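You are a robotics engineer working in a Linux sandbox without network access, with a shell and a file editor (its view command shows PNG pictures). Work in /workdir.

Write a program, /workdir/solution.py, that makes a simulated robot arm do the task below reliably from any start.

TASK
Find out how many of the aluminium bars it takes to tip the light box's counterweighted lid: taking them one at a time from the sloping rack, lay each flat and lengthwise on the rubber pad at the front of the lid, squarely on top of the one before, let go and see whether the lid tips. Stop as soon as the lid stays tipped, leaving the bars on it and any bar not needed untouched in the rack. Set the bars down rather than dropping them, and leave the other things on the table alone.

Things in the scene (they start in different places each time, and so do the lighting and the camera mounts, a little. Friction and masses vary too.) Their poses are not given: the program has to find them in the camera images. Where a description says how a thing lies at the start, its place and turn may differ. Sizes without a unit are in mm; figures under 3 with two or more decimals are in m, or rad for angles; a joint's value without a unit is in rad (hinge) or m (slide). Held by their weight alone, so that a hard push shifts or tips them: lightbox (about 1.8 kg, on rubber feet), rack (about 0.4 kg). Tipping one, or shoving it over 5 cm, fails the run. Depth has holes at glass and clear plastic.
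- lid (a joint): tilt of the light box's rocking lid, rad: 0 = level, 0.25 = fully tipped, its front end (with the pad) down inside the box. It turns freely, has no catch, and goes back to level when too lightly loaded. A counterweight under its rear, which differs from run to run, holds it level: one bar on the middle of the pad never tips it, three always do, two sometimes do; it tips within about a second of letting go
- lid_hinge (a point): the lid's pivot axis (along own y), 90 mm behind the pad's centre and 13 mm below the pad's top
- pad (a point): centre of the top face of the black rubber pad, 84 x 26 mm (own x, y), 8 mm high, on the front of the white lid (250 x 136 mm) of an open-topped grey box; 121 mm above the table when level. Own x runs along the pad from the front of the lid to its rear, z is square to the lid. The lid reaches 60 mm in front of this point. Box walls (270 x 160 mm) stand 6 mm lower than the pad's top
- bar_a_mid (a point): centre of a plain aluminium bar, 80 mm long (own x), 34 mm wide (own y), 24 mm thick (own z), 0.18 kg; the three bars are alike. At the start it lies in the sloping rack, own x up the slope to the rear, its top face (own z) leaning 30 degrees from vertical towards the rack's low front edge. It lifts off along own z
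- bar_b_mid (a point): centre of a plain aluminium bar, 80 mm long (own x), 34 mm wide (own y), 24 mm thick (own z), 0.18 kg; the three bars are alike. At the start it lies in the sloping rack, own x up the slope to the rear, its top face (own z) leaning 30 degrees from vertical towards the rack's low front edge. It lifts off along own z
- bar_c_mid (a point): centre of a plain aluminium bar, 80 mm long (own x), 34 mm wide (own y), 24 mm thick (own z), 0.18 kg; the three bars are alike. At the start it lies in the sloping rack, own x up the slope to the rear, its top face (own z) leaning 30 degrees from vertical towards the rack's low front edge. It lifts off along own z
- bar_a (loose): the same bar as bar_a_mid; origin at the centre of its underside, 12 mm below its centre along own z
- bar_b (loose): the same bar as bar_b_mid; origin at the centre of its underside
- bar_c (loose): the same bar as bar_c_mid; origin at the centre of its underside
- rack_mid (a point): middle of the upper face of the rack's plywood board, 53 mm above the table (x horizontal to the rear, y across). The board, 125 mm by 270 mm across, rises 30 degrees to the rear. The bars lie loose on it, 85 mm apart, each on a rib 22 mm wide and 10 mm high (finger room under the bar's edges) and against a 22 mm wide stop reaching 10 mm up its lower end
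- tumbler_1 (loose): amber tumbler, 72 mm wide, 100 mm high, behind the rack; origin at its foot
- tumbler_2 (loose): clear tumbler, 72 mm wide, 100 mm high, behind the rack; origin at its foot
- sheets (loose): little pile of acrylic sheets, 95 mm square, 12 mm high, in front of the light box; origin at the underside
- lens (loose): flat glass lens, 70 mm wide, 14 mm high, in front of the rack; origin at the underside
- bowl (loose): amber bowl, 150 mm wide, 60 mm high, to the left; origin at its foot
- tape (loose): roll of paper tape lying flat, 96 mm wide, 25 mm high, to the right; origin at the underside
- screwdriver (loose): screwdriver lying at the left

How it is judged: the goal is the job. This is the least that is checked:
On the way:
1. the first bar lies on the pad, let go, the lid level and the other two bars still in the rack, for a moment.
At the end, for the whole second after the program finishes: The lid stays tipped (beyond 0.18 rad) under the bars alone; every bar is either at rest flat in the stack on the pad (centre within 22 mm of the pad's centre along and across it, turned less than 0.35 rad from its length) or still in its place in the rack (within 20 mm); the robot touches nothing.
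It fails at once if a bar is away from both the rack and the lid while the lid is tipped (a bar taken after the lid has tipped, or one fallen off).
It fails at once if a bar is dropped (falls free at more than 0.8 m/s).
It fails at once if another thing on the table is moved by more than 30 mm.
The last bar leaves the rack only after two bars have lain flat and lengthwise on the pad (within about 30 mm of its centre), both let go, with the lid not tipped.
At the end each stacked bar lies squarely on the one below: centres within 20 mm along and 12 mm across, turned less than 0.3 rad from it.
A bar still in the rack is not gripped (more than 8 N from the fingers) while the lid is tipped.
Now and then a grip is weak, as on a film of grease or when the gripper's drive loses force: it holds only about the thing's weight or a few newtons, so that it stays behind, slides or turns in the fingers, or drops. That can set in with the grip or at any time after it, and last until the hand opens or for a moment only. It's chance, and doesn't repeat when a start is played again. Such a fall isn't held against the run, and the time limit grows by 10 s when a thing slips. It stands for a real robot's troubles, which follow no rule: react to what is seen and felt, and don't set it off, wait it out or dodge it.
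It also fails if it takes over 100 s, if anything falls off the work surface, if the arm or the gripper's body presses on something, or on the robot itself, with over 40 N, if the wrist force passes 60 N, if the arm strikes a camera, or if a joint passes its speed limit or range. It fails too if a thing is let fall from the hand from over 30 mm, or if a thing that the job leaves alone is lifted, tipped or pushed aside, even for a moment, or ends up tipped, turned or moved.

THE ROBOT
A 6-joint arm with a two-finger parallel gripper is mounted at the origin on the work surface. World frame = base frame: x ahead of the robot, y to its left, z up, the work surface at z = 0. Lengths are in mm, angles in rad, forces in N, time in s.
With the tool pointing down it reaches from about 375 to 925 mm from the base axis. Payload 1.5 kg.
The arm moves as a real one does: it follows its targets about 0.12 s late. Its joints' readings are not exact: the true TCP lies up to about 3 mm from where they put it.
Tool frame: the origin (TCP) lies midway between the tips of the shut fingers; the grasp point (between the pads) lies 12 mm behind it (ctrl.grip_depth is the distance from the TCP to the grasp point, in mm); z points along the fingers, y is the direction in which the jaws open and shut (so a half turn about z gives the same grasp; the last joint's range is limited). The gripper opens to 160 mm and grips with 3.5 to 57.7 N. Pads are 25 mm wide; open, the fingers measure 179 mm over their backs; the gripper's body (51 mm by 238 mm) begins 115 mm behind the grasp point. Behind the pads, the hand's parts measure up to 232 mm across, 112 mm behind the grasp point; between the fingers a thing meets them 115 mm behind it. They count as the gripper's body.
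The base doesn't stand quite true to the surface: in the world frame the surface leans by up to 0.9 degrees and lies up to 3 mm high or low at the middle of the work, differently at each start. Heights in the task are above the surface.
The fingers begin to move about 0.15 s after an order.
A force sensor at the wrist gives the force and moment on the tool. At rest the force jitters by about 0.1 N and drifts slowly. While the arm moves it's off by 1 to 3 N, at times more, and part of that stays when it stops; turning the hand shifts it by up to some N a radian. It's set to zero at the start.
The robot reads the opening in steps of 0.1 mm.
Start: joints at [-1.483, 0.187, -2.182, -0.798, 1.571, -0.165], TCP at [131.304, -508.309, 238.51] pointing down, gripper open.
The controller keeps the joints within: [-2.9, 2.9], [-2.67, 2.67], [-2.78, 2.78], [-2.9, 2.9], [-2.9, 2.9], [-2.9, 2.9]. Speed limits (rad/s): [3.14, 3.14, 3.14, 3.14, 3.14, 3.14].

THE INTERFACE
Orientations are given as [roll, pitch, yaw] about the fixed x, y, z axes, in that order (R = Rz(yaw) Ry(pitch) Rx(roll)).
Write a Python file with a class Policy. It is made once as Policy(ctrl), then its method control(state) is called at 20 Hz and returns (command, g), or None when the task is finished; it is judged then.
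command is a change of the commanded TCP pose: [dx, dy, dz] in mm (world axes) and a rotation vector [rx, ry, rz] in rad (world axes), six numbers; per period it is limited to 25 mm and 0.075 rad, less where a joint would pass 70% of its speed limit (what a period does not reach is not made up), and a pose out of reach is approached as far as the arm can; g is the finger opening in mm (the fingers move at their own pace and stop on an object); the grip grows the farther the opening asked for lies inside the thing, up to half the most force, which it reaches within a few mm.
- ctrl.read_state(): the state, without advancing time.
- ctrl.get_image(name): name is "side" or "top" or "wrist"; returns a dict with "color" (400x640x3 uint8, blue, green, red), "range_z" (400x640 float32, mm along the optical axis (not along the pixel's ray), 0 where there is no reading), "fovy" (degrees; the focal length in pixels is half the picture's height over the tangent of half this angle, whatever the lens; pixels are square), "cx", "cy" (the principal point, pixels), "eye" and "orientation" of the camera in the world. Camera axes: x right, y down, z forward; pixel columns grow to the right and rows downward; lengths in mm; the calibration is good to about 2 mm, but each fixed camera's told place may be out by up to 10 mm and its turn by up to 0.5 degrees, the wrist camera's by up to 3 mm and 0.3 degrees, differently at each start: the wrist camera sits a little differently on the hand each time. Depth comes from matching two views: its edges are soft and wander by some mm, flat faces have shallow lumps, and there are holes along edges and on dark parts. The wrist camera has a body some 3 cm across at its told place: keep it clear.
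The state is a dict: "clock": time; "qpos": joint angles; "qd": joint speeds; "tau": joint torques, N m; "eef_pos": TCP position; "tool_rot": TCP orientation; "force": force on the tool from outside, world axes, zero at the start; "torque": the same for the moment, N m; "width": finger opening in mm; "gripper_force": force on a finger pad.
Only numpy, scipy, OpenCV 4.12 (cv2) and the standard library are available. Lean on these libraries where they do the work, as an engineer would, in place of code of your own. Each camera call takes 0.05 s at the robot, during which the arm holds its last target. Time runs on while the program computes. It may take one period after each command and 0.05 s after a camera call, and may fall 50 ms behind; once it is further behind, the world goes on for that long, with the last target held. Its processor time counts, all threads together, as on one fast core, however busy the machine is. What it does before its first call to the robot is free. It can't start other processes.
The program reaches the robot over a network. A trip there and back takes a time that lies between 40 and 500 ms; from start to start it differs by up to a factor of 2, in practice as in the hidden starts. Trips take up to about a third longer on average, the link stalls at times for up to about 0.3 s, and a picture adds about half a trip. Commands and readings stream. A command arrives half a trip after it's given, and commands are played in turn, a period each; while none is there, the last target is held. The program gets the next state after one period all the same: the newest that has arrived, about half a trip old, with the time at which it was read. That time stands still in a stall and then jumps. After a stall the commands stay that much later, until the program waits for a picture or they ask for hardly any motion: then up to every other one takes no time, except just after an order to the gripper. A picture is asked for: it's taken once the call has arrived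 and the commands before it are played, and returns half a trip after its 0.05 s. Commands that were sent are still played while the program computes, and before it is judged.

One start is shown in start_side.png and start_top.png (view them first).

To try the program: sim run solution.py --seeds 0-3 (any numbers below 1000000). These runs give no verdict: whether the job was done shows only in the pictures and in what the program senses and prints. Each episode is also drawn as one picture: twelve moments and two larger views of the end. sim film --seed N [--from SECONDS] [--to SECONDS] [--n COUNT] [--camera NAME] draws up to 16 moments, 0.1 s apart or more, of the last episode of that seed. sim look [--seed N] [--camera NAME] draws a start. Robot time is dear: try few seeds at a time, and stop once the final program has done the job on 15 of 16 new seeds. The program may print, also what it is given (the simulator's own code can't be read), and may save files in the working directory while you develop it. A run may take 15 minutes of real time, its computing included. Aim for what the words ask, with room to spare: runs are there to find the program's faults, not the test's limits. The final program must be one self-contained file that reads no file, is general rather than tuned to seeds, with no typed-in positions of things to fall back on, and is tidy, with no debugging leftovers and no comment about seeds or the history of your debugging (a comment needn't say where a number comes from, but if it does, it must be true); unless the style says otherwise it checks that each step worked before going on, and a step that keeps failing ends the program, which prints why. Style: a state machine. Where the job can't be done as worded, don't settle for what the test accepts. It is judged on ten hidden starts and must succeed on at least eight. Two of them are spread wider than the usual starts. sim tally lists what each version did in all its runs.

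View /workdir/start_side.png

View /workdir/start_top.png

```bash
cd /workdir; ls -la; sim --help; sim run --help; sim look --help; sim film --help; nproc; python3 -V
```

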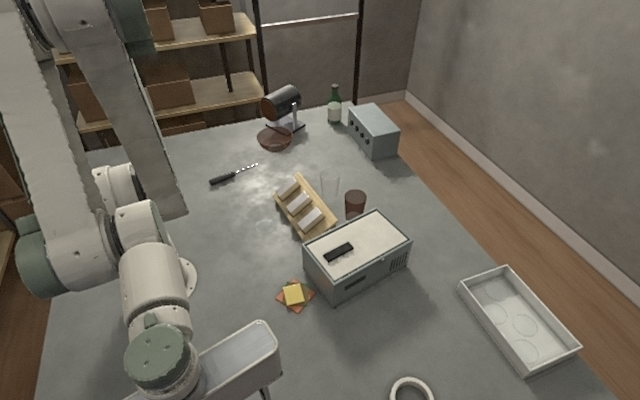

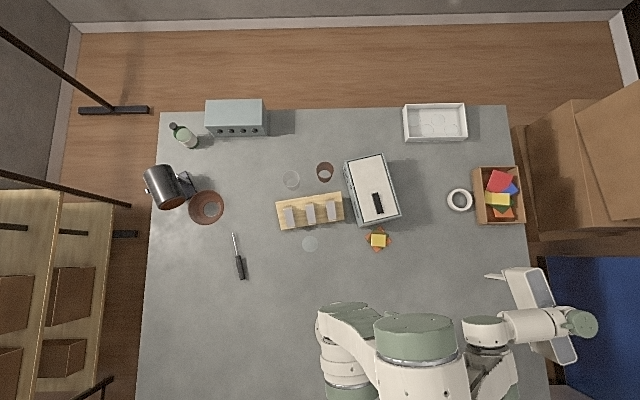

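```text
total 732
drwxr-xr-x  3 agent agent   4096 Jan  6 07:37 .
drwxr-xr-x 23 root  root    4096 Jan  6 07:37 ..
drwxr-xr-x  2 agent agent   4096 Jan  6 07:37 pics
-rw-r--r--  1 agent agent 343184 Jan  1  1970 start_side.png
-rw-r--r--  1 agent agent 392979 Jan  1  1970 start_top.png
usage: sim [-h] {run,look,film,tally} ...

positional arguments:
  {run,look,film,tally}

options:
  -h, --help            show this help message and exit
usage: sim run [-h] [--seeds SEEDS] [--film] program

positional arguments:
  program

options:
  -h, --help     show this help message and exit
  --seeds SEEDS
  --film
usage: sim look [-h] [--seed SEED] [--camera CAMERA]

options:
  -h, --help       show this help message and exit
  --seed SEED
  --camera CAMERA
usage: sim film [-h] [--seed SEED] [--from START] [--to STOP] [--n N]
                [--camera CAMERA]

options:
  -h, --help       show this help message and exit
  --seed SEED
  --from START
  --to STOP
  --n N
  --camera CAMERA
4
Python 3.13.15
```

```bash
cd /workdir; ls pics; for s in 1 2 3 4 5 6; do sim look --seed $s --camera top; done; sim look --seed 1 --camera wrist; ls pics; sim tally; python3 -c "import cv2, scipy, numpy; print(cv2.__version__, scipy.__version__, numpy.__version__); import matplotlib"
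```

```text
picture: /workdir/pics/look_1.png
picture: /workdir/pics/look_2.png
picture: /workdir/pics/look_3.png
picture: /workdir/pics/look_4.png
picture: /workdir/pics/look_5.png
picture: /workdir/pics/look_6.png
picture: /workdir/pics/look_7.png
look_1.png
look_2.png
look_3.png
look_4.png
look_5.png
look_6.png
look_7.png
no runs yet
4.12.0 1.16.1 2.3.5
Traceback (most recent call last):
  File "<string>", line 1, in <module>
    import cv2, scipy, numpy; print(cv2.__version__, scipy.__version__, numpy.__version__); import matplotlib
                                                                                            ^^^^^^^^^^^^^^^^^
ModuleNotFoundError: No module named 'matplotlib'
```

```bash
cd /workdir; python3 -c "
import cv2,numpy as np
im=[cv2.imread(f'pics/look_{i}.png') for i in range(1,7)]
print(im[0].shape)
cv2.imwrite('m.png',np.vstack([np.hstack(im[i:i+2]) for i in (0,2,4)]))"
```

View /workdir/m.png

View /workdir/pics/look_7.png

```text
(400, 640, 3)
```

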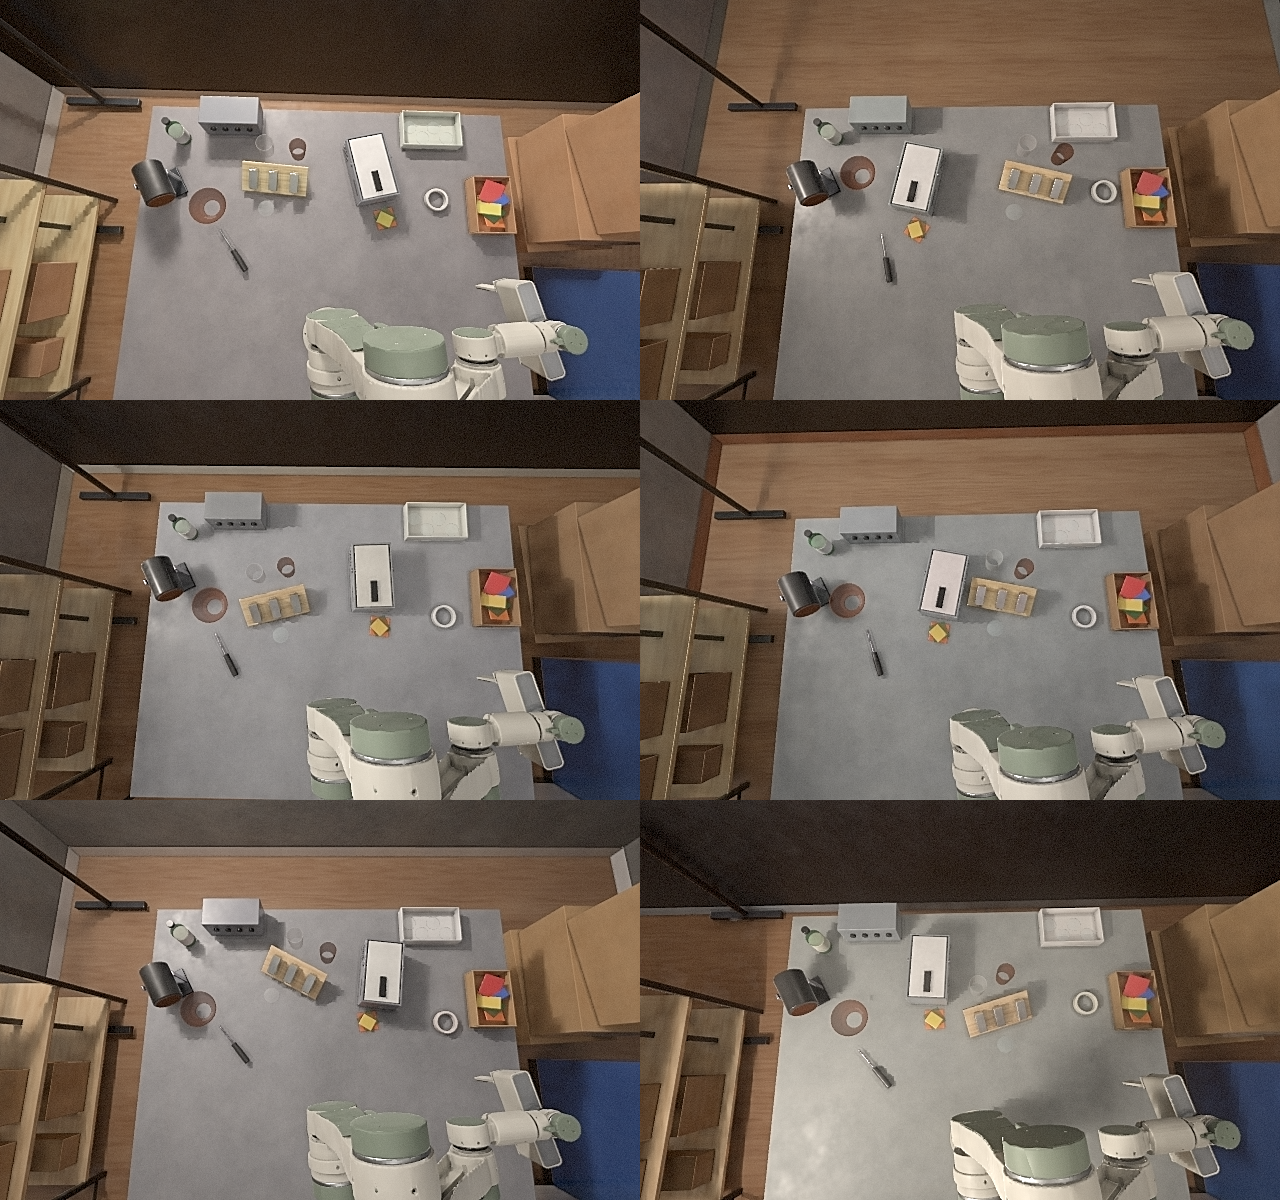

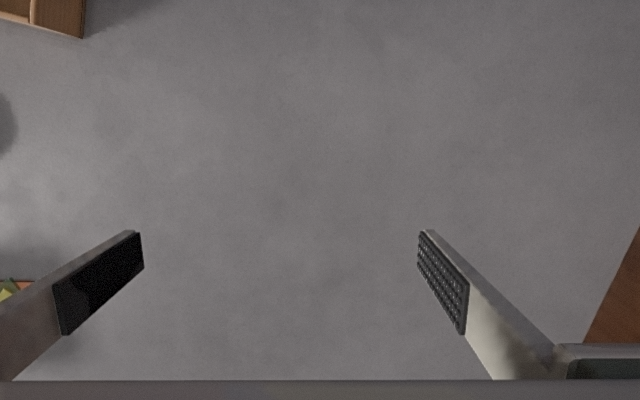

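```bash
cd /workdir; mkdir -p data; cat > probe.py <<'E'
import numpy as np, pickle, time, os
from scipy.spatial.transform import Rotation as R
class Policy:
    def __init__(s, ctrl):
        s.c=ctrl
        st=ctrl.read_state(); print(st); print([a for a in dir(ctrl) if a[0]!='_'], ctrl.grip_depth)
        d={}
        for n in ('top','side','wrist'):
            d[n]=ctrl.get_image(n); print(n,{k:v for k,v in d[n].items() if k not in('color','range_z')}, ctrl.read_state()['clock'])
        d['st']=st
        k=len([f for f in os.listdir('/workdir/data') if f.startswith('s0')])
        pickle.dump(d,open(f'/workdir/data/s0_{os.getpid()}_{int(time.time()*1000)%100000}.pk','wb'))
    def control(s,st):
        return None
E
sim run probe.py --seeds 0-3; ls data
```

```text
seed 0: ran (2.02 s)
  peaks (forces smoothed over 0.04 s; joint_speed as a share of its limit): {'wrist_N': 0.12, 'joint_speed': 0.0}
  printed:
    {'clock': 0.0, 'qpos': array([-1.48317563,  0.1870645 , -2.18974869, -0.79186894,  1.57087524,
           -0.16520449]), 'qd': array([ 4.47145772e-06,  1.94914722e-04, -9.62656360e-04, -6.59532747e-04,
           -1.47015542e-03, -8.41126486e-05]), 'tau': array([-2.44789516e-01, -3.42776615e+01,  1.98336999e+01, -5.01063756e+00,
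           -1.83557155e-02,  1.11675220e-04]), 'eef_pos': array([ 130.82189994, -502.44559112,  233.68173893]), 'tool_rot': array([-3.13918798,  0.01394231, -1.31795493]), 'force': array([0., 0., 0.]), 'torque': array([-7.85358480e-05, -1.10502447e-03,  6.68440795e-04]), 'gripper_force': 0.0, 'width': 160.00799999999998}
    ['MotionError', 'get_image', 'grip_depth', 'read_state'] 11.5
    top {'fovy': 69.45358520112055, 'cx': 317.63529385424965, 'cy': 198.65053145646218, 'eye': array([ 300.43498439,   52.33921073, 1235.58651676]), 'orientation': array([-2.95277135,  0.00781752, -1.56276782])} 0.1833
    side {'fovy': 58.10237760607144, 'cx': 320.1548640045346, 'cy': 206.10204738451023, 'eye': array([ 203.74438231, -737.48732216,  885.26631037]), 'orientation': array([-2.31511524,  0.01823353, -0.38837411])} 0.4167
    wrist {'fovy': 58.031793727418346, 'cx': 319.44623355112014, 'cy': 201.6977141185494, 'eye': array([ 130.28017614, -584.56485184,  432.2815447 ]), 'orientation': array([ 2.88485320e+00,  2.55581804e-03, -2.88963001e+00])} 0.6583
seed 1: ran (1.95 s)
  peaks (forces smoothed over 0.04 s; joint_speed as a share of its limit): {'wrist_N': 0.03, 'joint_speed': 0.0}
  printed:
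    {'clock': 0.0, 'qpos': array([-1.48331365,  0.18701825, -2.181582  , -0.79184458,  1.57076277,
           -0.16519836]), 'qd': array([-1.26437643e-04,  6.81831198e-05, -7.09355807e-04, -1.70976413e-04,
            1.77270670e-03,  8.46693567e-04]), 'tau': array([ 3.94597526e-01, -3.42816247e+01,  2.16795778e+01, -5.00763449e+00,
            1.71623947e-02,  3.53028565e-03]), 'eef_pos': array([ 131.09061   , -506.67230891,  237.26035271]), 'tool_rot': array([-3.14064574,  0.00588373, -1.31811241]), 'force': array([0., 0., 0.]), 'torque': array([0.01280786, 0.00853808, 0.00482614]), 'gripper_force': 0.0, 'width': 160.00799999999998}
    ['MotionError', 'get_image', 'grip_depth', 'read_state'] 11.5
    top {'fovy': 69.45358520112055, 'cx': 317.63529385424965, 'cy': 198.65053145646218, 'eye': array([ 309.58576393,   85.83663805, 1214.18647549]), 'orientation': array([-2.95920097, -0.02516572, -1.55622083])} 0.1667
    side {'fovy': 58.10237760607144, 'cx': 320.1548640045346, 'cy': 206.10204738451023, 'eye': array([ 231.12742411, -732.32081814,  889.65513333]), 'orientation': array([-2.32145063,  0.01858497, -0.34734873])} 0.375
    wrist {'fovy': 58.031793727418346, 'cx': 319.44623355112014, 'cy': 201.6977141185494, 'eye': array([ 130.41894425, -587.22019016,  436.52236313]), 'orientation': array([ 2.89293657e+00,  1.10106473e-03, -2.88975357e+00])} 0.6
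seed 2: ran (1.98 s)
  peaks (forces smoothed over 0.04 s; joint_speed as a share of its limit): {'wrist_N': 0.05, 'joint_speed': 0.0}
  printed:
    {'clock': 0.0, 'qpos': array([-1.48313048,  0.19242931, -2.18157715, -0.79192598,  1.5708689 ,
           -0.16519717]), 'qd': array([-4.30026040e-04, -3.85019701e-04,  1.28801904e-03, -1.70153441e-04,
            6.37615884e-05, -9.21854498e-04]), 'tau': array([-3.89222220e-01, -3.15380228e+01,  2.17586283e+01, -4.98334984e+00,
           -2.42615983e-02, -2.69426042e-03]), 'eef_pos': array([ 131.16557832, -506.11178193,  234.48739811]), 'tool_rot': array([-3.13966535,  0.01111859, -1.317923  ]), 'force': array([0., 0., 0.]), 'torque': array([-0.00019662,  0.0018607 ,  0.00140314]), 'gripper_force': 0.0, 'width': 160.00799999999998}
    ['MotionError', 'get_image', 'grip_depth', 'read_state'] 11.5
    top {'fovy': 69.45358520112055, 'cx': 317.63529385424965, 'cy': 198.65053145646218, 'eye': array([ 292.62946548,   41.60589015, 1215.97403622]), 'orientation': array([-2.94756374,  0.04219114, -1.56900447])} 0.1667
    side {'fovy': 58.10237760607144, 'cx': 320.1548640045346, 'cy': 206.10204738451023, 'eye': array([ 203.85803495, -728.93207937,  884.66308641]), 'orientation': array([-2.29083654, -0.02008872, -0.35475774])} 0.3917
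    wrist {'fovy': 58.031793727418346, 'cx': 319.44623355112014, 'cy': 201.6977141185494, 'eye': array([ 130.57385768, -587.71781578,  433.31038919]), 'orientation': array([ 2.88768427e+00,  2.07767704e-03, -2.88958640e+00])} 0.625
seed 3: ran (1.95 s)
  peaks (forces smoothed over 0.04 s; joint_speed as a share of its limit): {'wrist_N': 0.06, 'joint_speed': 0.0}
  printed:
    {'clock': 0.0, 'qpos': array([-1.48306644,  0.18701756, -2.18158343, -0.79183525,  1.57095282,
           -0.16520046]), 'qd': array([-0.00027054,  0.00041067,  0.00095833,  0.00075356,  0.00015743,
           -0.00046679]), 'tau': array([-7.07618401e-01, -3.41710098e+01,  2.17233443e+01, -5.00942971e+00,
           -4.27976220e-02, -2.15103806e-03]), 'eef_pos': array([ 131.26767498, -506.63206793,  237.258172  ]), 'tool_rot': array([-3.14045661,  0.00586241, -1.31786311]), 'force': array([0., 0., 0.]), 'torque': array([-0.01008292,  0.00157926,  0.00768646]), 'gripper_force': 0.0, 'width': 160.00799999999998}
    ['MotionError', 'get_image', 'grip_depth', 'read_state'] 11.5
    top {'fovy': 69.45358520112055, 'cx': 317.63529385424965, 'cy': 198.65053145646218, 'eye': array([ 305.72857608,   45.61976994, 1243.98988976]), 'orientation': array([-2.97838133,  0.00586885, -1.55579699])} 0.1583
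    side {'fovy': 58.10237760607144, 'cx': 320.1548640045346, 'cy': 206.10204738451023, 'eye': array([ 207.75718559, -719.52084202,  873.62962577]), 'orientation': array([-2.31445671, -0.02581865, -0.33397949])} 0.3833
    wrist {'fovy': 58.031793727418346, 'cx': 319.44623355112014, 'cy': 201.6977141185494, 'eye': array([ 130.57899236, -587.18465991,  436.5178724 ]), 'orientation': array([ 2.89295983e+00,  1.28659283e-03, -2.88950718e+00])} 0.5917
4 run
s0_1248_3333.pk
s0_1249_2885.pk
s0_1250_2906.pk
s0_1251_2871.pk
```

```bash
cd /workdir; cat > ut.py <<'E'
import numpy as np, cv2, pickle, glob
from scipy.spatial.transform import Rotation as R
np.set_printoptions(precision=3,suppress=True,linewidth=150)
def cloud(im):
    z=im['range_z'].astype(float); h,w=z.shape; f=h/2/np.tan(np.radians(im['fovy'])/2)
    u,v=np.meshgrid(np.arange(w),np.arange(h))
    p=np.stack([(u-im['cx'])/f*z,(v-im['cy'])/f*z,z],-1)
    return p@R.from_euler('xyz',im['orientation']).as_matrix().T+im['eye'], z>0
def hmap(im,lo=-10,hi=160):
    P,ok=cloud(im); c=cv2.applyColorMap(np.clip((P[...,2]-lo)/(hi-lo)*255,0,255).astype(np.uint8),cv2.COLORMAP_TURBO); c[~ok]=0; return c
E
python3 -c "
from ut import *
rows=[]
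for f in sorted(glob.glob('data/s0*')):
    d=pickle.load(open(f,'rb')); st=d['st']; Rt=R.from_euler('xyz',st['tool_rot']); w=d['wrist']
    print(Rt.inv().apply(w['eye']-st['eef_pos']), (Rt.inv()*R.from_euler('xyz',w['orientation'])).as_matrix().ravel())
    t=d['top']
    rows.append(cv2.resize(np.hstack([t['color'][90:270,170:490],hmap(t)[90:270,170:490]]),None,fx=2,fy=2,interpolation=cv2.INTER_NEAREST))
cv2.imwrite('m.png',np.vstack(rows))
print(Rt.as_matrix())
"
```

View /workdir/m.png

```text
[  76.596   20.587 -199.737] [-0.001 -0.971 -0.24   1.    -0.001 -0.     0.    -0.24   0.971]
[  76.648   20.598 -199.736] [-0.001 -0.971 -0.24   1.    -0.001 -0.     0.    -0.24   0.971]
[  76.647   20.605 -199.728] [-0.001 -0.971 -0.24   1.    -0.001 -0.     0.    -0.24   0.971]
[  76.648   20.598 -199.736] [-0.001 -0.971 -0.24   1.    -0.001 -0.     0.    -0.24   0.971]
[[ 0.25  -0.968 -0.   ]
 [-0.968 -0.25   0.006]
 [-0.006 -0.001 -1.   ]]
```

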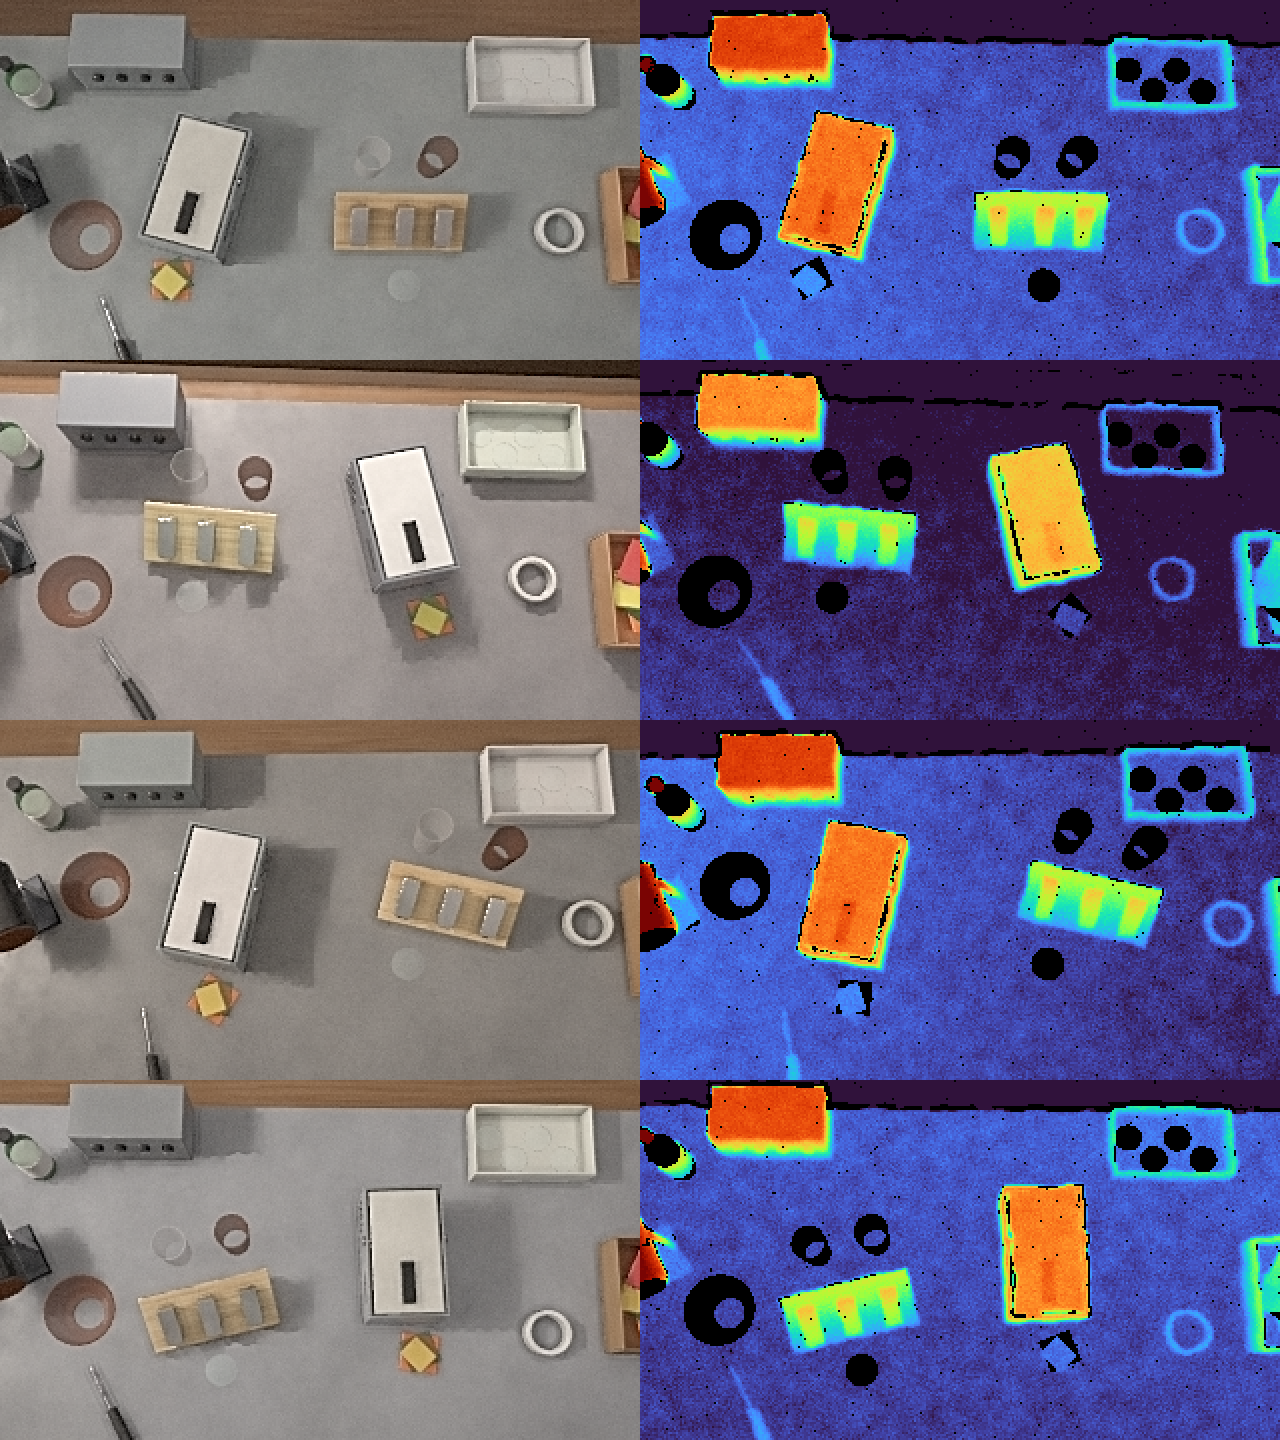

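```bash
cd /workdir; cat > coarse.py <<'E'
from ut import *
import time
def fit_plane(p, tols):
    keep=np.ones(len(p),bool)
    for t in tols:
        A=np.c_[p[keep,:2],np.ones(keep.sum())]
        c=np.linalg.lstsq(A,p[keep,2],rcond=None)[0]
        keep=np.abs(p[:,2]-p[:,:2]@c[:2]-c[2])<t
    return c
CELL=5.; X0,Y0=300.,-600.; NX,NY=150,240
def height_map(im):
    P,ok=cloud(im)
    inside=ok&(P[...,0]>X0)&(P[...,0]<X0+NX*CELL)&(np.abs(P[...,1])<-Y0)
    p=P[inside]; c=fit_plane(p[np.abs(p[:,2])<30][::7],(12,6,4))
    h=p[:,2]-p[:,:2]@c[:2]-c[2]
    i=((p[:,0]-X0)/CELL).astype(int); j=((p[:,1]-Y0)/CELL).astype(int)
    H=np.zeros((NX,NY),np.float32); np.maximum.at(H,(i,j),h)
    return np.minimum(H,200),c
def match(H,model,half):
    n=int(half/CELL); g=np.arange(-n,n+1)*CELL; X,Y=np.meshgrid(g,g,indexing='ij'); best=None
    Hp=cv2.copyMakeBorder(H,n,n,n,n,cv2.BORDER_CONSTANT)
    for yaw in np.radians(np.arange(-72,73,4)):
        x=X*np.cos(yaw)+Y*np.sin(yaw); y=-X*np.sin(yaw)+Y*np.cos(yaw)
        T,M=model(x,y)
        s=cv2.matchTemplate(Hp,T.astype(np.float32),cv2.TM_SQDIFF,mask=M.astype(np.float32))/M.sum()
        v,_,loc,_=cv2.minMaxLoc(s)
        if best is None or v<best[0]: best=(v,X0+(loc[1]+.5)*CELL,Y0+(loc[0]+.5)*CELL,yaw)
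    return np.sqrt(best[0]),*best[1:]
def box(x,y):
    return 114.*((abs(x)<135)&(abs(y)<80)), (abs(x)<155)&(abs(y)<100)
def rack(x,y):
    b=(abs(x)<54)&(abs(y)<135)
    bar=(abs(x+15)<35)&(abs(y)<102)&(abs((y+42.5)%85-42.5)<17)
    return b*(53+x*.577)+bar*39, (abs(x)<70)&(abs(y)<145)
if __name__=='__main__':
  for f in sorted(glob.glob('data/s0*')):
    d=pickle.load(open(f,'rb')); t=time.time(); H,c=height_map(d['top'])
    print(c,np.array(match(H,box,190)),np.array(match(H,rack,165)),time.time()-t)
E
python3 coarse.py
cat > probe.py <<'E'
import sys; 
import numpy as np, pickle, time, os
from scipy.spatial.transform import Rotation as R
E
grep -v "^from ut" coarse.py | sed '/^if __name__/,$d' >> probe.py; sed -n '1,8p' ut.py >> probe.py; cat >> probe.py <<'E'
class Policy:
    def __init__(s, ctrl):
        s.c=ctrl; s.st=ctrl.read_state(); s.g=160; s.gen=s.run(); s.log=[]; s.pics={}
        s.p=s.st['eef_pos'].copy(); s.r=R.from_euler('xyz',s.st['tool_rot'])
    def control(s,st):
        s.st=st; s.log.append((st,s.p.copy(),s.r.as_rotvec(),s.g))
        return next(s.gen,None)
    def move(s,p,r,v=400):
        p0,r0=s.p.copy(),s.r; rv=(r*r0.inv()).as_rotvec()
        n=int(max(np.linalg.norm(p-p0)/v*1.5,np.linalg.norm(rv)/1.2*1.5,.6)*20)+1
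        for k in range(1,n+1):
            u=k/n; u=u*u*(3-2*u); pn=p0+u*(p-p0); rn=R.from_rotvec(u*rv)*r0
            c=np.r_[pn-s.p,(rn*s.r.inv()).as_rotvec()]; s.p,s.r=pn,rn
            yield c,s.g
    def wait(s,n):
        for _ in range(n): yield np.zeros(6),s.g
    def pic(s,n,cam='wrist'):
        s.pics[n]=s.c.get_image(cam); s.pics[n]['st']=s.c.read_state()
        print(n,s.st['clock'],s.pics[n]['st']['clock'],s.pics[n]['st']['eef_pos']-s.p,(R.from_euler('xyz',s.pics[n]['st']['tool_rot'])*s.r.inv()).as_rotvec(),s.st['force'],s.st['qpos'])
    def run(s):
        s.pic('top','top'); H,c=height_map(s.pics['top']); b=match(H,box,190); k=match(H,rack,165); print(b,k)
        D=R.from_euler('x',np.pi)
        Rb=R.from_euler('z',b[3]); pad=np.array([b[1],b[2],121])+Rb.apply([-65,0,0])
        s.g=62
        yield from s.move(pad+[0,0,130],Rb*D); yield from s.wait(15); s.pic('lid130')
        yield from s.move(pad+[0,0,60],Rb*D); yield from s.wait(15); s.pic('lid60')
        yield from s.move(pad+[0,0,100],Rb*D)
        Rk=R.from_euler('z',k[3])*R.from_euler('y',-np.pi/6); m=np.array([k[1],k[2],53])+Rk.apply([0,0,22])
        yield from s.move(m+Rk.apply([0,0,150]),Rk*D); yield from s.wait(15); s.pic('rack150')
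        yield from s.move(m+Rk.apply([0,0,70]),Rk*D); yield from s.wait(15); s.pic('rack70'); s.pic('side','side'); s.pic('top2','top')
        pickle.dump((s.pics,s.log),open(f'/workdir/data/p1_{int(b[1])}.pk','wb'))
E
sim run probe.py --seeds 0-1
```

```text
[-0.003  0.008  8.243] [ 33.602 582.5   262.5    -0.279] [  21.783  522.5   -152.5      0.   ] 0.29303884506225586
[-0.013  0.005 -0.94 ] [  36.086  652.5   -152.5      0.209] [ 20.391 607.5   242.5    -0.07 ] 0.27069973945617676
[0.005 0.012 0.869] [ 31.999 602.5   252.5    -0.209] [  20.641  592.5   -222.5     -0.279] 0.2695441246032715
[ 0.012 -0.002 -2.821] [  34.145  587.5   -162.5      0.07 ] [ 19.206 472.5   232.5     0.209] 0.28064537048339844
seed 0: ran (13.3 s, 0.31 s of it while the program computed)
  peaks (forces smoothed over 0.04 s; joint_speed as a share of its limit): {'wrist_N': 1.58, 'joint_speed': 0.54}
  printed:
    top 0.0 0.1833 [0.005 0.026 0.016] [-0. -0.  0.] [0. 0. 0.] [-1.483  0.187 -2.19  -0.792  1.571 -0.165]
    (np.float64(33.60212712185709), 582.5, 262.5, np.float64(-0.2792526803190927)) (np.float64(21.782956591237802), 522.5, -152.5, np.float64(0.0))
    lid130 4.5333 4.7833 [ 0.529 -5.995  4.827] [-0.006 -0.013 -0.   ] [-1.381 -0.181 -0.534] [ 0.343  0.282 -1.986 -0.707  1.561  0.622]
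    lid60 6.175 6.4333 [ 0.537 -5.829  5.009] [-0.006 -0.013  0.   ] [-1.26  -0.094 -0.296] [ 0.343  0.417 -2.071 -0.927  1.561  0.622]
    rack150 9.5333 9.8083 [ 19.578 -10.035   9.885] [-0.    -0.001  0.   ] [-0.952 -0.72  -0.914] [-0.716  0.567 -2.78  -2.189  1.906 -0.646]
    rack70 11.2083 11.4583 [ 19.571 -10.409  10.4  ] [-0.001 -0.002 -0.   ] [-1.351 -0.475 -0.996] [-0.648  0.902 -2.652 -2.416  1.877 -0.58 ]
    side 11.2083 11.6917 [ 19.52  -10.357  10.108] [-0.001 -0.002 -0.   ] [-1.351 -0.475 -0.996] [-0.648  0.902 -2.652 -2.416  1.877 -0.58 ]
    top2 11.2083 11.9417 [ 19.489 -10.334   9.977] [-0.001 -0.001 -0.   ] [-1.351 -0.475 -0.996] [-0.648  0.902 -2.652 -2.416  1.877 -0.58 ]
seed 1: ran (11.87 s, 0.31 s of it while the program computed)
  peaks (forces smoothed over 0.04 s; joint_speed as a share of its limit): {'wrist_N': 1.63, 'joint_speed': 0.43}
  printed:
    top 0.0 0.1667 [ 0.009 -0.023  0.027] [-0. -0.  0.] [0. 0. 0.] [-1.483  0.187 -2.182 -0.792  1.571 -0.165]
    (np.float64(36.08590887985721), 652.5, -152.5, np.float64(0.20943951023931956)) (np.float64(20.391317169787467), 607.5, 242.5, np.float64(-0.06981317007977318))
    lid130 3.375 3.6 [ 0.149 -1.737  1.242] [ 0.    -0.006 -0.   ] [0.024 1.436 0.003] [-0.42   0.336 -1.915 -0.686  1.574 -0.629]
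    lid60 4.9917 5.2167 [ 0.287 -1.82   1.483] [ 0.    -0.006 -0.   ] [0.204 1.147 0.08 ] [-0.42   0.463 -1.996 -0.895  1.573 -0.629]
    rack150 8.2167 8.45 [ 0.385 -1.85   1.325] [-0.001 -0.006 -0.001] [0.084 1.315 0.256] [ 0.402  0.632 -2.444 -1.987  1.338  0.415]
    rack70 9.85 10.0833 [ 0.511 -1.833  1.841] [-0.001 -0.007 -0.001] [-0.358  1.179  0.537] [ 0.364  0.878 -2.324 -2.119  1.356  0.381]
    side 9.85 10.3 [ 0.44  -1.653  1.798] [-0.001 -0.007 -0.001] [-0.358  1.179  0.537] [ 0.364  0.878 -2.324 -2.119  1.356  0.381]
    top2 9.85 10.5167 [ 0.303 -1.608  1.483] [-0.001 -0.006 -0.   ] [-0.358  1.179  0.537] [ 0.364  0.878 -2.324 -2.119  1.356  0.381]
seed 0 drawn, picture: /workdir/pics/film_6_0.png
seed 1 drawn, picture: /workdir/pics/film_6_1.png
2 run
```

```bash
cd /workdir; python3 -c "
from ut import *
for k,f in enumerate(sorted(glob.glob('data/p1*'))):
    p,log=pickle.load(open(f,'rb'))
    cv2.imwrite(f'm{k}.png',np.vstack([np.hstack([p[n]['color'],hmap(p[n],*((95,135) if 'lid' in n else (0,120)))]) for n in ('lid130','lid60','rack150','rack70')]))
"
```

View /workdir/m0.png

View /workdir/pics/film_6_0.png

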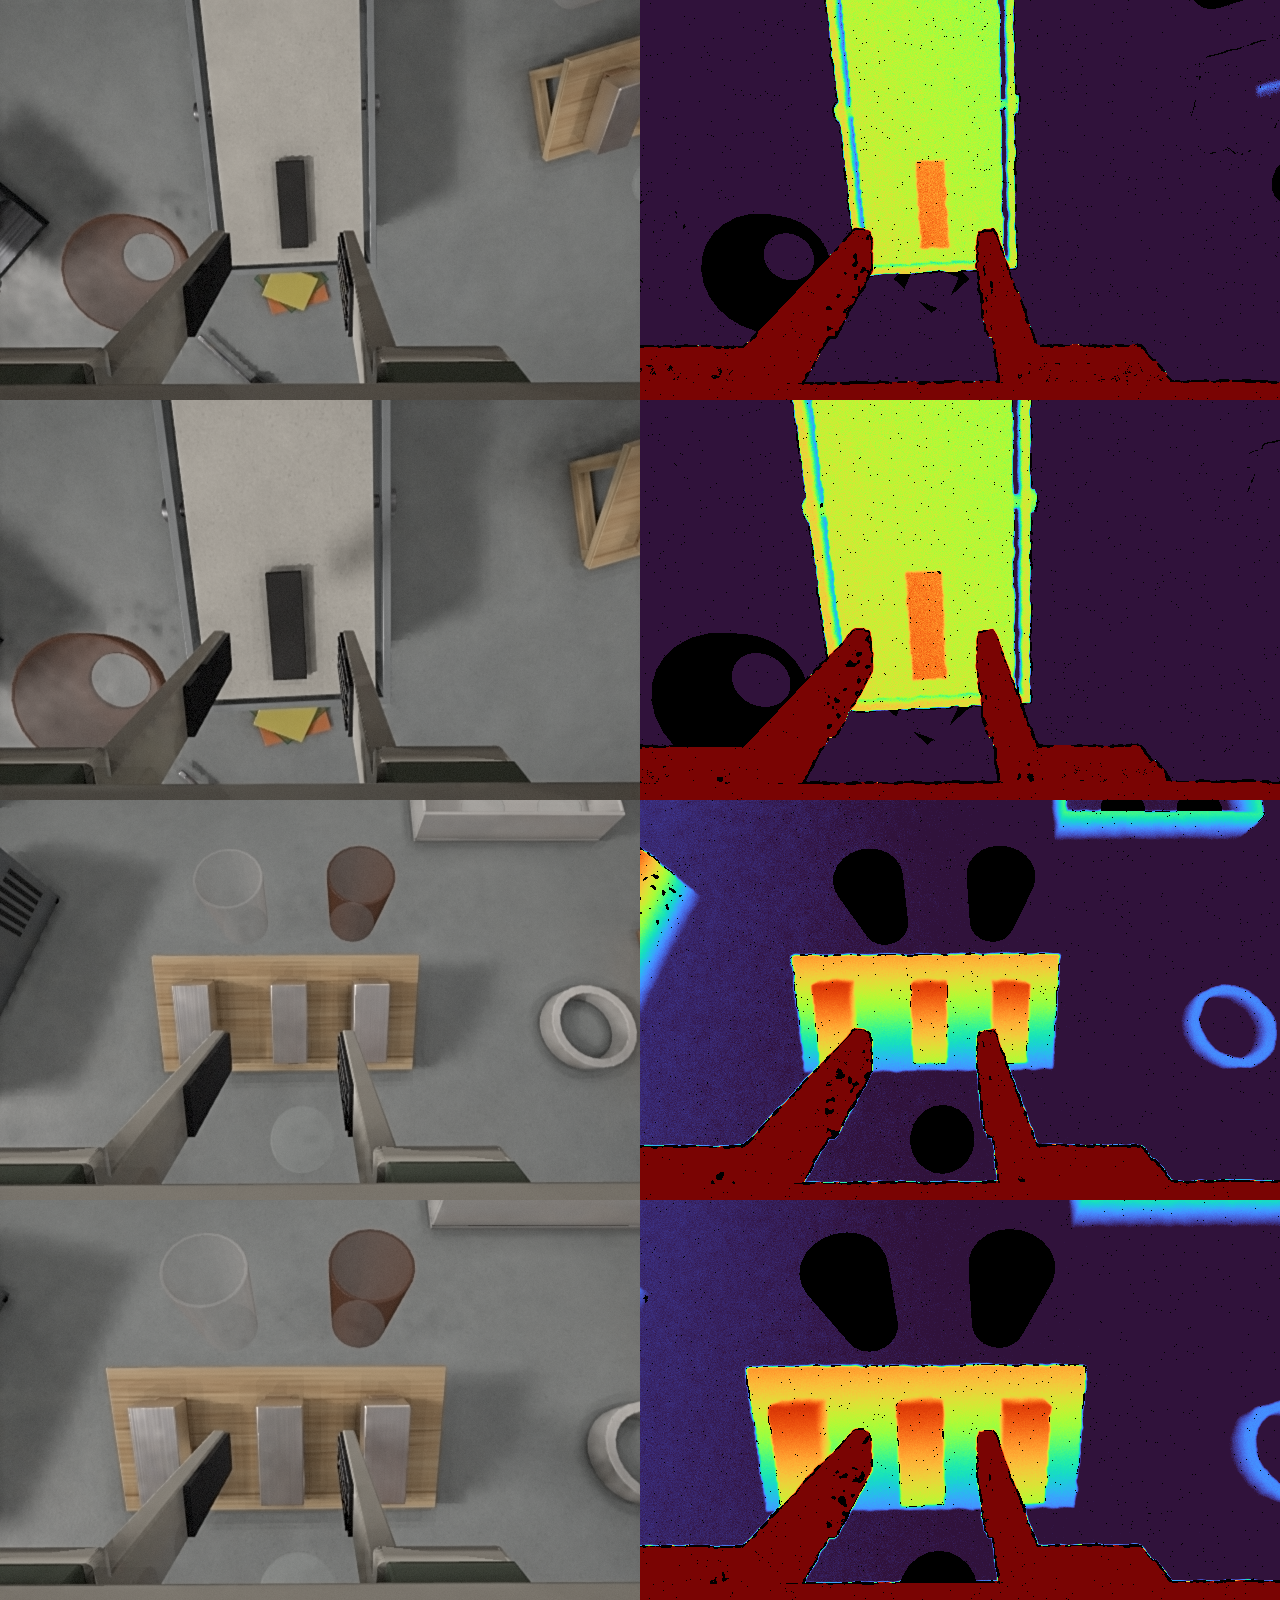

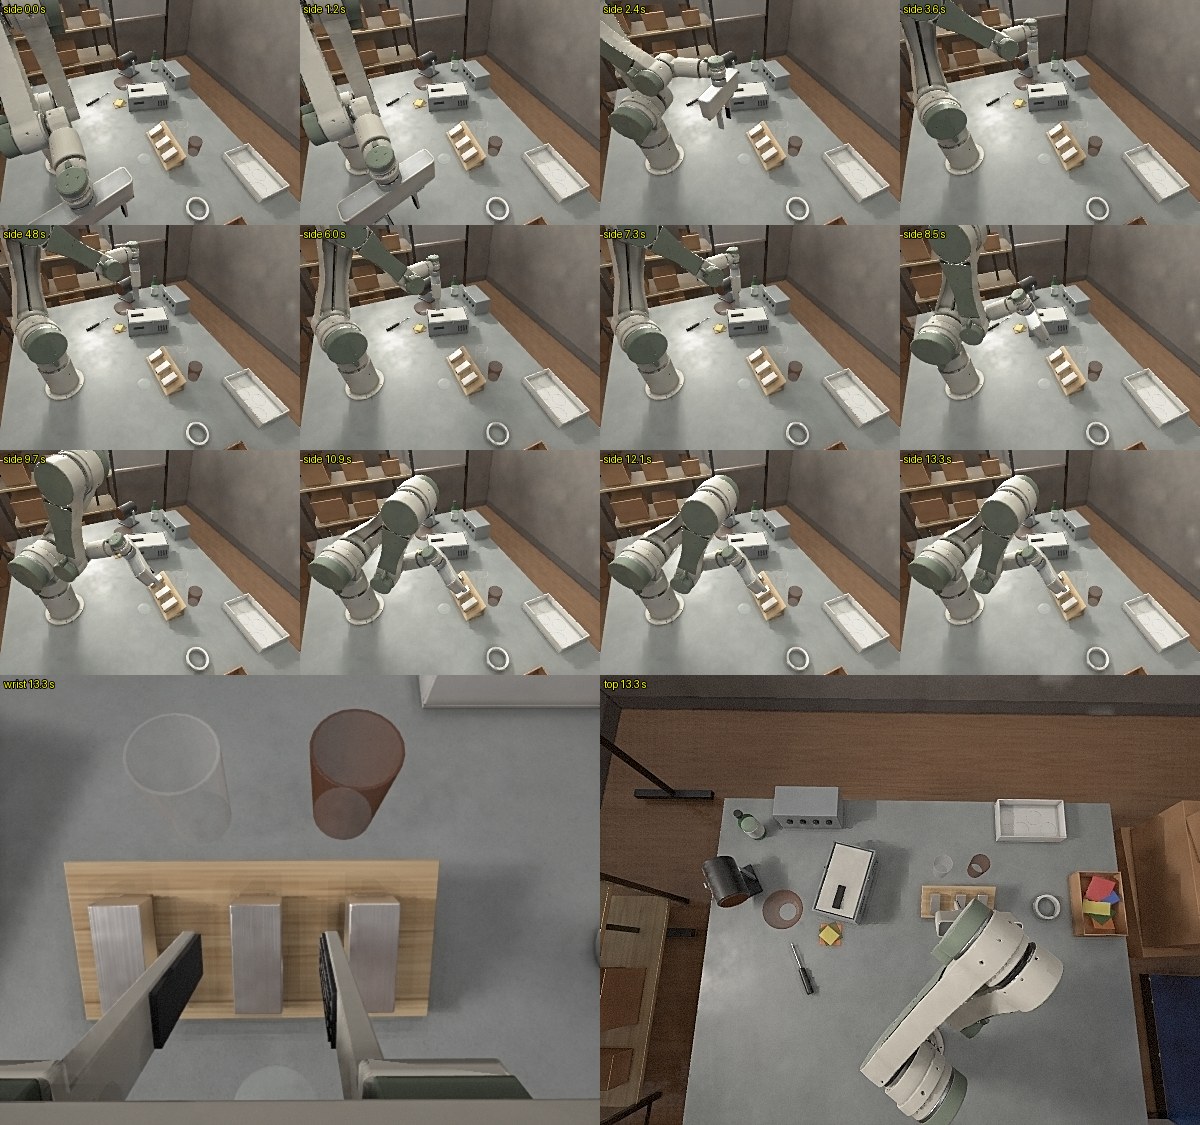

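```bash
cd /workdir; cat > kin.py <<'E'
from ut import *
from scipy.optimize import least_squares
Q=[];P=[];Rs=[]
for f in sorted(glob.glob('data/p1*')):
    p,log=pickle.load(open(f,'rb'))
    for st,*_ in log[::3]: Q.append(st['qpos']);P.append(st['eef_pos']);Rs.append(st['tool_rot'])
Q=np.array(Q);P=np.array(P);Rs=R.from_euler('xyz',Rs)
def rot(ax,a): return R.from_rotvec(np.outer(a,ax))
X,Y,Z=np.eye(3)
import itertools
best=[]
for s5,s6,a5,a6 in itertools.product((1,-1),(1,-1),range(3),range(3)):
    r=rot(Z,Q[:,0])*rot(Y,Q[:,1]-Q[:,2]+Q[:,3])*rot(np.eye(3)[a5]*s5,Q[:,4])*rot(np.eye(3)[a6]*s6,Q[:,5])
    d=r.inv()*Rs; best.append(((d*d.mean().inv()).magnitude().max(),s5,s6,a5,a6,d.mean().as_matrix().round(3).tolist()))
best.sort(); print(best[:2])
_,s5,s6,a5,a6,_=best[0]
r1=rot(Z,Q[:,0]); r2=r1*rot(Y,Q[:,1]); r3=r2*rot(Y,-Q[:,2]); r4=r3*rot(Y,Q[:,3]); r5=r4*rot(np.eye(3)[a5]*s5,Q[:,4])
A=np.concatenate([np.tile(np.eye(3),(len(Q),1,1))[:,:,2:],r1.as_matrix()[:,:,:2],r2.as_matrix()[:,:,::2],r3.as_matrix()[:,:,::2],r4.as_matrix()[:,:,::2],Rs.as_matrix()],2).reshape(-1,12)
x=np.linalg.lstsq(A,P.ravel(),rcond=None)[0]; print(x,np.abs(A@x-P.ravel()).max())
p,log=pickle.load(open(f,'rb'))
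for st,p,r,g in log[::3]: print('%.2f'%st['clock'],p,st['eef_pos']-p,st['force'],st['width'])
E
python3 kin.py
```

```text
[(np.float64(1.134928168126152e-15), 1, -1, 2, 1, [[0.0, -1.0, -0.0], [0.0, 0.0, -1.0], [1.0, 0.0, 0.0]]), (np.float64(0.4366366626566784), -1, -1, 1, 2, [[1.0, -0.009, 0.03], [-0.01, -0.999, 0.041], [0.029, -0.041, -0.999]])]
[339.56  -0.    86.33  -0.   420.47   0.   333.94  -0.   206.47  -0.    -0.   275.17] 7.958078640513122e-13
0.00 [ 131.091 -506.672  237.26 ] [0. 0. 0.] [0. 0. 0.] 160.00799999999998
0.62 [ 137.465 -501.929  237.452] [-6.368 -4.783 -0.148] [ 0.147  0.163 -0.127] 160.00799999999998
0.78 [ 155.345 -488.625  237.988] [-22.404 -17.531   0.142] [-0.821 -0.327 -0.624] 156.618
0.92 [ 182.864 -468.149  238.814] [-38.785 -30.127  -0.074] [-1.238 -0.281 -0.324] 131.419
1.07 [ 218.157 -441.889  239.873] [-51.256 -39.526  -0.374] [-1.086 -0.354 -0.013] 101.135
1.23 [ 259.358 -411.232  241.11 ] [-59.348 -45.685  -0.363] [-0.965 -0.054  0.062] 69.26899999999999
1.38 [ 304.601 -377.568  242.467] [-66.232 -50.861  -0.373] [0.433 0.708 0.355] 62.263
1.52 [ 352.022 -342.284  243.891] [-70.117 -54.409   0.083] [0.263 0.324 0.394] 62.03699999999999
1.68 [ 399.753 -306.769  245.323] [-72.026 -54.277  -0.527] [-1.076  1.396 -0.211] 62.03699999999999
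1.82 [ 445.929 -272.41   246.709] [-70.387 -53.375   0.088] [0.822 1.466 1.186] 62.03699999999999
1.97 [ 488.685 -240.597  247.992] [-68.767 -51.879  -0.05 ] [0.358 2.122 0.385] 62.03699999999999
2.12 [ 526.154 -212.717  249.116] [-61.524 -46.203  -0.084] [ 0.177  1.535 -0.424] 62.03699999999999
2.27 [ 556.472 -190.158  250.026] [-49.251 -36.722  -0.078] [1.717 1.692 0.753] 62.03699999999999
2.42 [ 577.772 -174.309  250.665] [-36.497 -26.904  -0.065] [ 0.728  1.14  -0.007] 62.03699999999999
2.57 [ 588.189 -166.558  250.978] [-22.086 -15.901   0.038] [ 1.035  1.901 -0.652] 62.03699999999999
2.72 [ 588.92  -166.014  251.   ] [-5.983 -4.235  0.41 ] [1.152 1.619 0.092] 62.03699999999999
2.88 [ 588.92  -166.014  251.   ] [-0.48  -1.271  0.835] [ 0.46  1.6  -0.01] 62.03699999999999
3.02 [ 588.92  -166.014  251.   ] [-0.406 -1.4    0.977] [0.244 1.243 0.102] 62.03699999999999
3.17 [ 588.92  -166.014  251.   ] [-0.05  -1.588  1.374] [0.238 1.472 0.038] 62.03699999999999
3.33 [ 588.92  -166.014  251.   ] [ 0.079 -1.665  1.35 ] [0.098 1.467 0.081] 62.03699999999999
3.69 [ 588.92  -166.014  246.539] [ 0.156 -1.761  5.703] [ 0.213  1.402 -0.023] 62.03699999999999
3.84 [ 588.92  -166.014  227.9  ] [ 0.483 -1.86  24.07 ] [-0.129  1.644  0.135] 62.03699999999999
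4.00 [ 588.92  -166.014  204.1  ] [ 1.828 -2.438 37.403] [0.242 1.611 0.668] 62.03699999999999
4.15 [ 588.92  -166.014  185.461] [ 0.402 -1.844 31.896] [0.505 1.168 0.436] 62.03699999999999
4.29 [ 588.92  -166.014  181.   ] [-0.321 -1.565 14.071] [ 0.456  1.542 -0.33 ] 62.03699999999999
4.44 [ 588.92  -166.014  181.   ] [-1.251 -1.215 -0.037] [ 0.148  1.054 -1.315] 62.03699999999999
4.59 [ 588.92  -166.014  181.   ] [ 0.792 -2.017  1.433] [0.748 1.21  0.673] 62.03699999999999
4.75 [ 588.92  -166.014  181.   ] [ 0.777 -2.058  1.882] [0.423 1.505 0.361] 62.03699999999999
4.90 [ 588.92  -166.014  181.   ] [ 0.518 -1.933  1.692] [0.259 1.325 0.318] 62.03699999999999
5.27 [ 588.92  -166.014  181.674] [ 0.277 -1.806  0.797] [0.298 1.504 0.224] 62.03699999999999
5.42 [ 588.92  -166.014  190.03 ] [ 0.243 -1.795 -7.559] [ 0.395  1.339 -0.042] 62.03699999999999
5.57 [ 588.92  -166.014  203.303] [ -1.243  -1.142 -18.842] [ 0.645  1.758 -0.778] 62.03699999999999
5.72 [ 588.92  -166.014  215.593] [  0.028  -1.688 -17.8  ] [ 0.265  1.525 -0.196] 62.03699999999999
5.87 [ 588.92  -166.014  221.   ] [ 0.616 -1.935 -9.582] [0.448 1.381 0.167] 62.03699999999999
6.03 [ 587.259 -155.768  220.529] [  2.536 -12.125   1.135] [0.367 1.18  0.43 ] 62.03699999999999
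6.17 [ 582.718 -127.761  219.243] [  6.589 -37.989   3.593] [ 0.795 -0.414  0.098] 62.03699999999999
6.32 [575.961 -86.092 217.328] [  9.98  -60.985   3.681] [ 0.286  0.326 -0.513] 62.03699999999999
6.47 [567.654 -34.86  214.974] [ 12.738 -75.779   4.921] [ 1.157  0.147 -0.5  ] 62.03699999999999
6.62 [558.461  21.837 212.37 ] [ 15.141 -88.648   6.024] [ 0.187  1.092 -0.339] 62.03699999999999
6.77 [549.047  79.901 209.702] [ 16.297 -92.559   7.259] [-0.002  0.637  0.717] 62.03699999999999
6.92 [540.075 135.231 207.16 ] [ 15.807 -86.956   7.48 ] [-1.011  1.663  0.107] 62.03699999999999
7.08 [532.211 183.731 204.932] [ 14.478 -78.106   6.701] [-0.043  1.828  1.118] 62.03699999999999
7.22 [526.119 221.302 203.206] [ 12.401 -65.475   5.523] [ 0.116  2.022 -0.459] 62.03699999999999
7.38 [522.464 243.844 202.17 ] [  7.407 -41.027   3.281] [-1.119  1.739  0.024] 62.03699999999999
7.53 [521.709 248.499 201.956] [  2.868 -14.168   1.988] [-0.935  1.93  -0.15 ] 62.03699999999999
7.67 [521.709 248.499 201.956] [ 0.421 -0.397  1.453] [-0.296  1.997  0.138] 62.03699999999999
7.82 [521.709 248.499 201.956] [ 0.94  -1.042  2.228] [0.139 0.905 0.986] 62.03699999999999
7.97 [521.709 248.499 201.956] [ 1.026 -1.38   2.291] [0.247 0.943 0.5  ] 62.03699999999999
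8.12 [521.709 248.499 201.956] [ 0.671 -1.667  1.873] [-0.11   1.054  0.65 ] 62.03699999999999
8.51 [522.381 248.452 200.79 ] [-0.303 -1.813  2.465] [-0.047  1.008  0.597] 62.03699999999999
8.66 [530.718 247.869 186.315] [-8.604 -1.213 16.946] [-0.259  1.092  0.646] 62.03699999999999
8.81 [543.958 246.943 163.326] [-17.849  -0.328  34.029] [-0.406  1.042  1.668] 62.03699999999999
8.96 [556.218 246.086 142.04 ] [-18.909  -0.451  34.632] [-0.733  1.335  0.512] 62.03699999999999
9.11 [561.612 245.709 132.674] [-11.447  -1.525  19.166] [-0.116  0.692  0.012] 62.03699999999999
9.25 [561.612 245.709 132.674] [-2.753 -2.651  1.903] [ 0.918  1.308 -0.618] 62.03699999999999
9.40 [561.612 245.709 132.674] [-0.262 -2.181 -0.022] [-0.279  1.414  0.346] 62.03699999999999
9.55 [561.612 245.709 132.674] [ 0.263 -1.949  1.562] [0.157 1.477 0.612] 62.03699999999999
9.70 [561.612 245.709 132.674] [ 0.322 -1.917  1.714] [-0.046  1.269  0.506] 62.03699999999999
9.85 [561.612 245.709 132.674] [ 0.453 -1.871  1.796] [-0.358  1.179  0.537] 62.03699999999999
```

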